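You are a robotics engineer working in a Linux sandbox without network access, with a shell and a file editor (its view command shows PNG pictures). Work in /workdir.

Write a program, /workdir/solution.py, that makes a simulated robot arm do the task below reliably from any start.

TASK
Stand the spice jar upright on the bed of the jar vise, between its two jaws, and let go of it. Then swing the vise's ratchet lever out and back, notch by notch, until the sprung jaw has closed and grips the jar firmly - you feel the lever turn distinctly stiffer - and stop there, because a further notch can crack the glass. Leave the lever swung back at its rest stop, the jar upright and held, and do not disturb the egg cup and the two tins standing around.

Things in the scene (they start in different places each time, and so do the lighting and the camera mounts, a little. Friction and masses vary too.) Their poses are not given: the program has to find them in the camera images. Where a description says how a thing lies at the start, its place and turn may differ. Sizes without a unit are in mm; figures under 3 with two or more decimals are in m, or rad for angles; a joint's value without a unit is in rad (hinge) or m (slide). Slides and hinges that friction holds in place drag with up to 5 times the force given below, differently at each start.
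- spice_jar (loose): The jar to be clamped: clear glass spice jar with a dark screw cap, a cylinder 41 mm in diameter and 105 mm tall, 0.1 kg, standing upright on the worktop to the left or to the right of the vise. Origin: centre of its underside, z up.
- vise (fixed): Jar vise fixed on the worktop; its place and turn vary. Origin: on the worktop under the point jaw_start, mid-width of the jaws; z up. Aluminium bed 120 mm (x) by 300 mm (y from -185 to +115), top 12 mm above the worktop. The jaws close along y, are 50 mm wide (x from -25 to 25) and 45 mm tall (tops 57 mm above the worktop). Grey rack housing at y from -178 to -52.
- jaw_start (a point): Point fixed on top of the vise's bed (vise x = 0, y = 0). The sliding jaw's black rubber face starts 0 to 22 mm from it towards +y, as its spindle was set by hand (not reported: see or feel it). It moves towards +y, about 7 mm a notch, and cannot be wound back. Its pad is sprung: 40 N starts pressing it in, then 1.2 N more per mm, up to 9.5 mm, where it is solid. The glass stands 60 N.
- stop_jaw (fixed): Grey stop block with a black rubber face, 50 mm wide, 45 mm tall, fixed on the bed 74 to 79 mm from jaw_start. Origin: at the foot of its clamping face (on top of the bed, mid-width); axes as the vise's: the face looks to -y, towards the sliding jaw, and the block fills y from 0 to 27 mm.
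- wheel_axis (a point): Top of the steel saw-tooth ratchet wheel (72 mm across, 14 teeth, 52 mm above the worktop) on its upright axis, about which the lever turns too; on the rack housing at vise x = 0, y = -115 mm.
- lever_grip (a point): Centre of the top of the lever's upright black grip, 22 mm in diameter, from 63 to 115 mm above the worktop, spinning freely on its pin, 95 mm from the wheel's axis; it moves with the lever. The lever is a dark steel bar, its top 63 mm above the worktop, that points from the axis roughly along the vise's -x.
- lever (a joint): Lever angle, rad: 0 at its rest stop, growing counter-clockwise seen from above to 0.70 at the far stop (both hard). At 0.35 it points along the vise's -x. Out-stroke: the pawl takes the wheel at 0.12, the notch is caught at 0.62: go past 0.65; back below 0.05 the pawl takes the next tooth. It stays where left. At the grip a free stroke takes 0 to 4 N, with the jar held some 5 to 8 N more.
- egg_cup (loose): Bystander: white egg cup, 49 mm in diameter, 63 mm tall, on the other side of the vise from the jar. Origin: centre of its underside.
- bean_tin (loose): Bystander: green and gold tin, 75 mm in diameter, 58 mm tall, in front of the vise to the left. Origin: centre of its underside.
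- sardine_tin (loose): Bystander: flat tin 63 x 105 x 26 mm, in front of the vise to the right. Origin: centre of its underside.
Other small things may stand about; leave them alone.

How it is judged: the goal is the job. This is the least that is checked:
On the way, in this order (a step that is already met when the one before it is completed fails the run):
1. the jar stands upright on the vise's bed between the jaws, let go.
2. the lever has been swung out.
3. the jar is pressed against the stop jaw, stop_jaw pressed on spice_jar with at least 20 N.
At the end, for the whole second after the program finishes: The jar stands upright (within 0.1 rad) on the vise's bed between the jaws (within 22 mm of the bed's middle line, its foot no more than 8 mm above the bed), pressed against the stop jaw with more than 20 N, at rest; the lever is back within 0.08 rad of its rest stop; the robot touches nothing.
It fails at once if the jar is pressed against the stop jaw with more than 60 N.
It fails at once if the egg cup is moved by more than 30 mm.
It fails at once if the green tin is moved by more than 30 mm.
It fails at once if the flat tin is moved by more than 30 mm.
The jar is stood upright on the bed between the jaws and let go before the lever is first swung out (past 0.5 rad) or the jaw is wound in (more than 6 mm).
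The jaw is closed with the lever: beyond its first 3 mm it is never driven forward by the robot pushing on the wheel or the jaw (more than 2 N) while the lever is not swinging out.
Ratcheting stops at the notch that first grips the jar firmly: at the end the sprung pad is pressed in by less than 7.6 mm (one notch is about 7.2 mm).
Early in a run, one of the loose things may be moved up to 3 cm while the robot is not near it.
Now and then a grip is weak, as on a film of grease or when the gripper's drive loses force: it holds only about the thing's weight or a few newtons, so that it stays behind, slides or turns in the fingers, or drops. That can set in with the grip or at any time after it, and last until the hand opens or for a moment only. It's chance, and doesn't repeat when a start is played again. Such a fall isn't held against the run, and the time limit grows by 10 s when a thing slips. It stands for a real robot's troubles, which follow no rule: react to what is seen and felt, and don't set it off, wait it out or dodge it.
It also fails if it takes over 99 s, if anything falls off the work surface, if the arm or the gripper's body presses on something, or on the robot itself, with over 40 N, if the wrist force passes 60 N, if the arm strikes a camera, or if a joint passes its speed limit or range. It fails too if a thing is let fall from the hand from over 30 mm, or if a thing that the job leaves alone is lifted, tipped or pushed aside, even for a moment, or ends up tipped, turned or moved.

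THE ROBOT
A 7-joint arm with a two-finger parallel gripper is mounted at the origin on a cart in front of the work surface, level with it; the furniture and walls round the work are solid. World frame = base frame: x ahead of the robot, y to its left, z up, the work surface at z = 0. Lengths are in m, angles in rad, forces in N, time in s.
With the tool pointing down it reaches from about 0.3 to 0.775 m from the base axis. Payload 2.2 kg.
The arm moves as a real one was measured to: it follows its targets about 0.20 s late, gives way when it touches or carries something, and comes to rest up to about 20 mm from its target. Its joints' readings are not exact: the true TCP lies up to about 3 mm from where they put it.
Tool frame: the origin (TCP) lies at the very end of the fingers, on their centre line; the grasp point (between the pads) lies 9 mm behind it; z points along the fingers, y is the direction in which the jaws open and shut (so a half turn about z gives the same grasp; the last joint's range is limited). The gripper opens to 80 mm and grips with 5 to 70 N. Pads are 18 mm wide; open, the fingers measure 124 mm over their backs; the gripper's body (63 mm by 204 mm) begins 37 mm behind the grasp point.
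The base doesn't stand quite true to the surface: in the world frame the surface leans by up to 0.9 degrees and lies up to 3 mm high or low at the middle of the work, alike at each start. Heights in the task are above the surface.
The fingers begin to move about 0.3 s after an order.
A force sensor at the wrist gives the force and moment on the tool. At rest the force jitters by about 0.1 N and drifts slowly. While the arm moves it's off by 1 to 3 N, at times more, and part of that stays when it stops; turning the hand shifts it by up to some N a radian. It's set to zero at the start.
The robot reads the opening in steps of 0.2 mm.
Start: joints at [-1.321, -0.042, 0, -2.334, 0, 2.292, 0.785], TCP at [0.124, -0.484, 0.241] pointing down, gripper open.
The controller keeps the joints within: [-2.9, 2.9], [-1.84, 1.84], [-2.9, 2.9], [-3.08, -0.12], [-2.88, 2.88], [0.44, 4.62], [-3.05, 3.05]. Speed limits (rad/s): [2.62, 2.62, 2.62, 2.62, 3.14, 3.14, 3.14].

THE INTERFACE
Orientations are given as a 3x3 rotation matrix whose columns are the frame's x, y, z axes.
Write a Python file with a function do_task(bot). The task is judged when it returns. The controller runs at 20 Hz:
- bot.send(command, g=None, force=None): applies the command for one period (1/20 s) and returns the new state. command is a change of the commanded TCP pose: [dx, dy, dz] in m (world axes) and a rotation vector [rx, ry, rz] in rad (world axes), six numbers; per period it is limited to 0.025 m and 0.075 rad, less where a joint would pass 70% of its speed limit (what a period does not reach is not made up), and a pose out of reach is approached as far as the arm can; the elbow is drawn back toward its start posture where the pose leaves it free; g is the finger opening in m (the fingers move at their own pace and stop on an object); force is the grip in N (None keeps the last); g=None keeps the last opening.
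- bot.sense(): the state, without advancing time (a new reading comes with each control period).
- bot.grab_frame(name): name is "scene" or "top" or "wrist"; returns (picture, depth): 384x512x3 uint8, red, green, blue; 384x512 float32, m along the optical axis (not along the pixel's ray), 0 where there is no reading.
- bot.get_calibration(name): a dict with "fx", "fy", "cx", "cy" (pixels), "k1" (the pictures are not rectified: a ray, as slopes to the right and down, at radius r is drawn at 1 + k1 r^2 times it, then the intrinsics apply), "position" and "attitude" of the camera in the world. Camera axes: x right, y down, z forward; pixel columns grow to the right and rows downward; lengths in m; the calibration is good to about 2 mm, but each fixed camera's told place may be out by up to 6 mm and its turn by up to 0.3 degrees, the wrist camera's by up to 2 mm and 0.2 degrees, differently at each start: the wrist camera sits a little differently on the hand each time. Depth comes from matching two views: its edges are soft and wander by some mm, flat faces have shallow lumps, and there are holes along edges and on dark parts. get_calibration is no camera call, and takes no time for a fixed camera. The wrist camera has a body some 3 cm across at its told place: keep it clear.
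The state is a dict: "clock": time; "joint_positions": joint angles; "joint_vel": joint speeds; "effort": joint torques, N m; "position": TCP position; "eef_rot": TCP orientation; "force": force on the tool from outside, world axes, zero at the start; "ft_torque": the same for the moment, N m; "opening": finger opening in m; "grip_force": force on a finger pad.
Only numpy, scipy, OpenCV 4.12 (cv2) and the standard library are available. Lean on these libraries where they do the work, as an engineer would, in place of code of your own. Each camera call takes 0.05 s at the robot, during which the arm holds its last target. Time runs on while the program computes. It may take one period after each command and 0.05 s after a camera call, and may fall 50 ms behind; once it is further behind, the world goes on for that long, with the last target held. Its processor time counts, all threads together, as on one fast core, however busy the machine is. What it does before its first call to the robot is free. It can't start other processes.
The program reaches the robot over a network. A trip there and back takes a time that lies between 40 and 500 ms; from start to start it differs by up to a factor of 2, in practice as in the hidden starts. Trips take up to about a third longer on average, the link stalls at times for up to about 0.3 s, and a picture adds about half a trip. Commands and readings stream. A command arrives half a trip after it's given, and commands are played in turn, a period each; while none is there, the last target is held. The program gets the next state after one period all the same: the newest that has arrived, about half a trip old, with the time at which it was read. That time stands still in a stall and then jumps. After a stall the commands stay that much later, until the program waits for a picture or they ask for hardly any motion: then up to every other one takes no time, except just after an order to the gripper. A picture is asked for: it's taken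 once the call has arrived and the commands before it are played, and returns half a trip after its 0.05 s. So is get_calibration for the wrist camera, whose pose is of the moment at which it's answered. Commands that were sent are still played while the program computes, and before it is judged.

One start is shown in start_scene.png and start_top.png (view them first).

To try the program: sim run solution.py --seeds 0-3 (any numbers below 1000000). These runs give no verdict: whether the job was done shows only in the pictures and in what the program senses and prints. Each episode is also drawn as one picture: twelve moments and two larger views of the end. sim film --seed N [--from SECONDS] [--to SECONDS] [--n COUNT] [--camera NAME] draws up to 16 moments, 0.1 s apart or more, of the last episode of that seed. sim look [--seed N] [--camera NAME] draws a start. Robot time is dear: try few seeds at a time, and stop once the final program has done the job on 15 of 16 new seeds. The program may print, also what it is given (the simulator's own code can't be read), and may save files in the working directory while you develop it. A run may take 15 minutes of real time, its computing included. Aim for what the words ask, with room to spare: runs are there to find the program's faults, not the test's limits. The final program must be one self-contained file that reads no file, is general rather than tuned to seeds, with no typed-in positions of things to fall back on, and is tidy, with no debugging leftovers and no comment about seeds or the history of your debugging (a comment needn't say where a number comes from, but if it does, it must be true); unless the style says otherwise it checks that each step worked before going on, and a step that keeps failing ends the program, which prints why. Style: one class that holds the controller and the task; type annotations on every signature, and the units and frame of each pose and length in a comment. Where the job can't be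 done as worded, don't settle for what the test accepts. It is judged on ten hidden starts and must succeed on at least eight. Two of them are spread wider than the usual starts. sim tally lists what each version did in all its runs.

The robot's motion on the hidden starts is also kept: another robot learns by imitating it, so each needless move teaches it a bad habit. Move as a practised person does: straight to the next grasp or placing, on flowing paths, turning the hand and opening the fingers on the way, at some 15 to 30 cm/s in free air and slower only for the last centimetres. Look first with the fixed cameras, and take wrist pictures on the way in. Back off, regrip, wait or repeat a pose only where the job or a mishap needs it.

View /workdir/start_scene.png

View /workdir/start_top.png

```bash
cd /workdir; ls -la; sim --help; sim run --help; sim look --help; sim film --help; nproc; python3 -c "import sys; print(sys.version)"; python3 -c "import matplotlib; print(matplotlib.__version__)"
```

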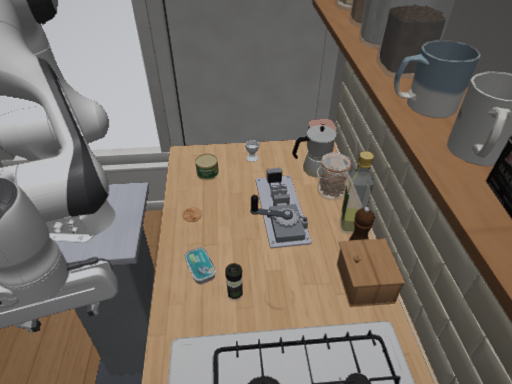

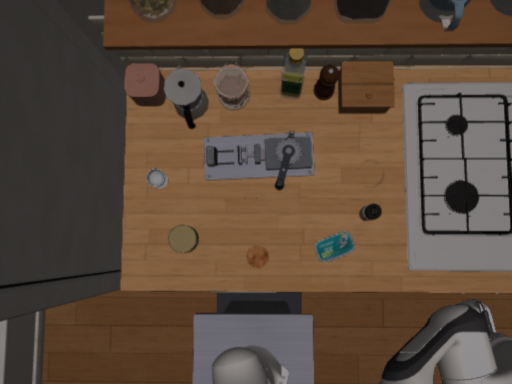

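```text
total 452
drwxr-xr-x  3 agent agent   4096 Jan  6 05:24 .
drwxr-xr-x 23 root  root    4096 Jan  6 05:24 ..
drwxr-xr-x  2 agent agent   4096 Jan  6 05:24 pics
-rw-r--r--  1 agent agent 235065 Jan  1  1970 start_scene.png
-rw-r--r--  1 agent agent 209655 Jan  1  1970 start_top.png
usage: sim [-h] {run,look,film,tally} ...

positional arguments:
  {run,look,film,tally}

options:
  -h, --help            show this help message and exit
usage: sim run [-h] [--seeds SEEDS] [--film] program

positional arguments:
  program

options:
  -h, --help     show this help message and exit
  --seeds SEEDS
  --film
usage: sim look [-h] [--seed SEED] [--camera CAMERA]

options:
  -h, --help       show this help message and exit
  --seed SEED
  --camera CAMERA
usage: sim film [-h] [--seed SEED] [--from START] [--to STOP] [--n N]
                [--camera CAMERA]

options:
  -h, --help       show this help message and exit
  --seed SEED
  --from START
  --to STOP
  --n N
  --camera CAMERA
4
3.13.15 (main, Aug  5 2026, 12:25:43) [GCC 15.3.0]
Traceback (most recent call last):
  File "<string>", line 1, in <module>
    import matplotlib; print(matplotlib.__version__)
    ^^^^^^^^^^^^^^^^^
ModuleNotFoundError: No module named 'matplotlib'
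```

```bash
cd /workdir; mkdir -p dev data; cat > dev/cap.py <<'E'
import numpy as np, pickle, time, os, glob
def do_task(bot):
    out={}
    s=bot.sense(); print(s)
    for n in ("top","scene","wrist"):
        p,d=bot.grab_frame(n); c=bot.get_calibration(n)
        out[n]=(p,d,c); print(n,bot.sense()['clock'],c)
    out['s']=bot.sense()
    out['top2']=bot.grab_frame('top')
    pickle.dump(out,open('/workdir/data/cap_%d.pkl'%int(time.time()*1000),'wb'))
E
time sim run dev/cap.py --seeds 0-3; ls data pics; sim tally
```

```text
seed 0: ran (1.95 s)
  peaks (forces smoothed over 0.04 s; joint_speed as a share of its limit): {'wrist_N': 0.11, 'joint_speed': 0.0}
  printed:
    {'clock': 0.0, 'joint_positions': array([-1.32110151e+00, -3.64939106e-02,  1.02813659e-04, -2.33713106e+00,
           -1.50812340e-07,  2.29210652e+00,  7.85402782e-01]), 'joint_vel': array([-1.01532461e-03, -7.94133894e-05, -6.28599680e-04, -1.38582180e-04,
            5.45291325e-04,  1.08178029e-03,  1.71268930e-05]), 'effort': array([  0.33862884, -27.78901286,   0.33225128,  21.69223313,
             0.46436376,   2.58550605,   0.07675796]), 'position': array([ 0.12316775, -0.4827732 ,  0.23731022]), 'eef_rot': array([[ 2.47193287e-01, -9.68963888e-01, -2.11255649e-03],
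           [-9.68928640e-01, -2.47202313e-01,  8.26480206e-03],
           [-8.53052359e-03,  3.91289999e-06, -9.99963614e-01]]), 'force': array([0., 0., 0.]), 'ft_torque': array([-0.00345562, -0.00223522, -0.0051978 ]), 'grip_force': 0.0, 'opening': 0.080444}
    top 0.1083 {'fx': 514.3191921154913, 'fy': 514.3191921154913, 'cx': 255.237840155471, 'cy': 191.13267475875477, 'k1': 0.004508353564915226, 'position': array([ 0.36819477, -0.00546464,  1.40431213]), 'attitude': array([[ 2.68299904e-03, -9.95951007e-01,  8.98576289e-02],
           [-9.99995930e-01, -2.75937128e-03, -7.25708954e-04],
           [ 9.70721124e-04, -8.98553161e-02, -9.95954356e-01]])}
    scene 0.2583 {'fx': 394.4340196082908, 'fy': 394.4340196082908, 'cx': 253.52085194523445, 'cy': 186.63803023897265, 'k1': 0.03133064592074164, 'position': array([ 0.41043908, -0.90377362,  0.84137432]), 'attitude': array([[ 0.99544632, -0.08546288,  0.04222226],
           [-0.08757241, -0.64494202,  0.75919751],
           [-0.0376523 , -0.75943787, -0.64948936]])}
    wrist 0.4667 {'fx': 269.09596821070386, 'fy': 269.09596821070386, 'cx': 257.8965493849596, 'cy': 195.06457410917852, 'k1': 0.016028494095751338, 'position': array([ 0.15666955, -0.54529022,  0.3295478 ]), 'attitude': array([[-9.68906905e-01, -2.33648992e-01, -8.14098144e-02],
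           [-2.47424131e-01,  9.16072615e-01,  3.15582420e-01],
           [ 8.41787122e-04,  3.25912739e-01, -9.45399481e-01]])}
seed 1: ran (2.27 s)
  peaks (forces smoothed over 0.04 s; joint_speed as a share of its limit): {'wrist_N': 0.11, 'joint_speed': 0.0}
  printed:
    {'clock': 0.0, 'joint_positions': array([-1.32109975e+00, -3.64922998e-02,  1.00362508e-04, -2.33713281e+00,
            3.45692594e-07,  2.29211117e+00,  7.85399308e-01]), 'joint_vel': array([-0.00086955,  0.00029081,  0.00127338,  0.00072384,  0.00067043,
            0.00032507,  0.00030274]), 'effort': array([  0.34001932, -27.77866638,   0.33722521,  21.70454946,
             0.47358028,   2.58947983,   0.07659596]), 'position': array([ 0.12316751, -0.48277341,  0.23730907]), 'eef_rot': array([[ 2.47195668e-01, -9.68963282e-01, -2.11178412e-03],
           [-9.68928044e-01, -2.47204688e-01,  8.26366917e-03],
           [-8.52923494e-03,  3.42363300e-06, -9.99963625e-01]]), 'force': array([0., 0., 0.]), 'ft_torque': array([ 0.00512924, -0.01173546,  0.00347205]), 'grip_force': 0.0, 'opening': 0.080444}
    top 0.1667 {'fx': 514.3191921154913, 'fy': 514.3191921154913, 'cx': 255.237840155471, 'cy': 191.13267475875477, 'k1': 0.004508353564915226, 'position': array([ 0.36790964, -0.01615171,  1.39982345]), 'attitude': array([[-0.01919672, -0.99768038,  0.06530957],
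           [-0.99980546,  0.01885949, -0.00577624],
           [ 0.00453113, -0.06540774, -0.99784833]])}
    scene 0.3833 {'fx': 394.4340196082908, 'fy': 394.4340196082908, 'cx': 253.52085194523445, 'cy': 186.63803023897265, 'k1': 0.03133064592074164, 'position': array([ 0.42664527, -0.8853908 ,  0.84383652]), 'attitude': array([[ 0.99550312, -0.07184566,  0.06173932],
           [-0.09364681, -0.64817694,  0.75570956],
           [-0.01427645, -0.75809291, -0.65199028]])}
    wrist 0.7083 {'fx': 269.09596821070386, 'fy': 269.09596821070386, 'cx': 257.8965493849596, 'cy': 195.06457410917852, 'k1': 0.016028494095751338, 'position': array([ 0.1566684 , -0.54529034,  0.32954717]), 'attitude': array([[-9.68906863e-01, -2.33649126e-01, -8.14099289e-02],
           [-2.47424295e-01,  9.16072632e-01,  3.15582242e-01],
           [ 8.41892880e-04,  3.25912595e-01, -9.45399530e-01]])}
seed 2: ran (2.29 s)
  peaks (forces smoothed over 0.04 s; joint_speed as a share of its limit): {'wrist_N': 0.11, 'joint_speed': 0.0}
  printed:
    {'clock': 0.0, 'joint_positions': array([-1.32109738e+00, -3.64922396e-02,  1.01492935e-04, -2.33713122e+00,
           -1.56655149e-06,  2.29211258e+00,  7.85400479e-01]), 'joint_vel': array([ 6.03027968e-04,  6.88568858e-04,  7.94451379e-04, -8.65359657e-04,
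            5.47364369e-04, -1.83598105e-04, -5.42446242e-06]), 'effort': array([  0.33844218, -27.78816328,   0.32176157,  21.69212027,
             0.46719829,   2.58620825,   0.0655666 ]), 'position': array([ 0.12316924, -0.48277396,  0.23730984]), 'eef_rot': array([[ 2.47199149e-01, -9.68962392e-01, -2.11251870e-03],
           [-9.68927181e-01, -2.47208176e-01,  8.26045229e-03],
           [-8.52629951e-03,  4.90000576e-06, -9.99963650e-01]]), 'force': array([0., 0., 0.]), 'ft_torque': array([ 0.00129178,  0.0067393 , -0.00367048]), 'grip_force': 0.0, 'opening': 0.080444}
    top 0.1583 {'fx': 514.3191921154913, 'fy': 514.3191921154913, 'cx': 255.237840155471, 'cy': 191.13267475875477, 'k1': 0.004508353564915226, 'position': array([ 0.35457762, -0.02369906,  1.42887154]), 'attitude': array([[-0.02940873, -0.99580439,  0.08665305],
           [-0.99954827,  0.02983471,  0.00362475],
           [-0.00619481, -0.08650731, -0.99623196]])}
    scene 0.3833 {'fx': 394.4340196082908, 'fy': 394.4340196082908, 'cx': 253.52085194523445, 'cy': 186.63803023897265, 'k1': 0.03133064592074164, 'position': array([ 0.40589206, -0.90408037,  0.85002924]), 'attitude': array([[ 0.99697962, -0.05673796,  0.05303253],
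           [-0.07726046, -0.65507989,  0.75159907],
           [-0.00790366, -0.75342627, -0.6574849 ]])}
    wrist 0.7167 {'fx': 269.09596821070386, 'fy': 269.09596821070386, 'cx': 257.8965493849596, 'cy': 195.06457410917852, 'k1': 0.016028494095751338, 'position': array([ 0.15666669, -0.5452921 ,  0.32954647]), 'attitude': array([[-9.68906855e-01, -2.33649142e-01, -8.14099827e-02],
           [-2.47424328e-01,  9.16072533e-01,  3.15582503e-01],
           [ 8.41868189e-04,  3.25912860e-01, -9.45399439e-01]])}
seed 3: ran (2.18 s)
  peaks (forces smoothed over 0.04 s; joint_speed as a share of its limit): {'wrist_N': 0.11, 'joint_speed': 0.0}
  printed:
    {'clock': 0.0, 'joint_positions': array([-1.32109909e+00, -3.64925559e-02,  9.97374387e-05, -2.33713142e+00,
            2.71125731e-06,  2.29211025e+00,  7.85401033e-01]), 'joint_vel': array([ 8.26555934e-05,  8.85320573e-04,  2.88964710e-07, -6.33248021e-04,
            6.43819990e-05, -1.03821205e-03, -1.35428971e-04]), 'effort': array([  0.34894656, -27.78374497,   0.32716336,  21.68267131,
             0.4669293 ,   2.59221361,   0.07875532]), 'position': array([ 0.12316787, -0.48277372,  0.23730971]), 'eef_rot': array([[ 2.47192519e-01, -9.68964090e-01, -2.10986413e-03],
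           [-9.68928853e-01, -2.47201523e-01,  8.26342025e-03],
           [-8.52851910e-03,  1.65256129e-06, -9.99963632e-01]]), 'force': array([0., 0., 0.]), 'ft_torque': array([-0.00341373, -0.0047457 , -0.007257  ]), 'grip_force': 0.0, 'opening': 0.080444}
    top 0.1417 {'fx': 514.3191921154913, 'fy': 514.3191921154913, 'cx': 255.237840155471, 'cy': 191.13267475875477, 'k1': 0.004508353564915226, 'position': array([ 0.36975699, -0.0241211 ,  1.42358002]), 'attitude': array([[-0.01253407, -0.99725897,  0.07292082],
           [-0.99991223,  0.01281368,  0.00336786],
           [-0.00429301, -0.0728722 , -0.99733205]])}
    scene 0.3333 {'fx': 394.4340196082908, 'fy': 394.4340196082908, 'cx': 253.52085194523445, 'cy': 186.63803023897265, 'k1': 0.03133064592074164, 'position': array([ 0.41550253, -0.89240755,  0.85417138]), 'attitude': array([[ 0.99847046, -0.03078998,  0.04592076],
           [-0.05491294, -0.64883654,  0.75894381],
           [ 0.00642721, -0.76030462, -0.64953489]])}
    wrist 0.6333 {'fx': 269.09596821070386, 'fy': 269.09596821070386, 'cx': 257.8965493849596, 'cy': 195.06457410917852, 'k1': 0.016028494095751338, 'position': array([ 0.15666866, -0.54529051,  0.32954729]), 'attitude': array([[-9.68906843e-01, -2.33649174e-01, -8.14100364e-02],
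           [-2.47424375e-01,  9.16072517e-01,  3.15582512e-01],
           [ 8.41903845e-04,  3.25912883e-01, -9.45399431e-01]])}
4 run
data:
cap_1799213319530.pkl
cap_1799213319978.pkl
cap_1799213320083.pkl
cap_1799213320105.pkl

pics:
version 1, dev/cap.py: 4 runs, on seeds 0-3; peak wrist force 0 N, highest fall 0 mm, largest shift of a thing to be left alone 0 mm
The program as it stands hasn't run.

real	0m13.624s
user	0m0.042s
sys	0m0.008s
```

```bash
cd /workdir; cat > dev/v.py <<'E'
import numpy as np, pickle, glob, cv2
def cloud(d,c):
    v,u=np.mgrid[:384,:512]
    K=np.array([[c['fx'],0,c['cx']],[0,c['fy'],c['cy']],[0,0,1]])
    r=cv2.undistortPoints(np.stack([u,v],-1).reshape(-1,1,2).astype(np.float64),K,np.array([c['k1'],0,0,0])).reshape(384,512,2)
    P=np.concatenate([r,np.ones((384,512,1))],-1)*d[...,None]
    return P@c['attitude'].T+c['position']
def hcol(z,valid,lo=-0.01,hi=0.13):
    im=cv2.applyColorMap((np.clip((z-lo)/(hi-lo),0,1)*255).astype(np.uint8),cv2.COLORMAP_TURBO); im[~valid]=0; return im
if __name__=='__main__':
  for i,f in enumerate(sorted(glob.glob('data/cap_*.pkl'))):
    o=pickle.load(open(f,'rb')); rows=[]
    for n,(x0,y0) in (('top',(110,60)),('scene',(130,110))):
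        p,d,c=o[n]; P=cloud(d,c)
        a=p[...,::-1]; b=hcol(P[...,2],d>0)
        rows.append(np.hstack([cv2.resize(k[y0:y0+220,x0:x0+300],None,fx=3,fy=3,interpolation=cv2.INTER_CUBIC if k is a else cv2.INTER_NEAREST) for k in (a,b)]))
    cv2.imwrite('data/v%d.png'%i,np.vstack(rows))
E
python3 dev/v.py; for s in 4 5 6 7 8 9 10 11 12 13 14 15; do sim look --seed $s --camera top; done; ls pics
```

View /workdir/data/v0.png

```text
picture: /workdir/pics/look_1.png
picture: /workdir/pics/look_2.png
picture: /workdir/pics/look_3.png
picture: /workdir/pics/look_4.png
picture: /workdir/pics/look_5.png
picture: /workdir/pics/look_6.png
picture: /workdir/pics/look_7.png
picture: /workdir/pics/look_8.png
picture: /workdir/pics/look_9.png
picture: /workdir/pics/look_10.png
picture: /workdir/pics/look_11.png
picture: /workdir/pics/look_12.png
look_1.png
look_10.png
look_11.png
look_12.png
look_2.png
look_3.png
look_4.png
look_5.png
look_6.png
look_7.png
look_8.png
look_9.png
```

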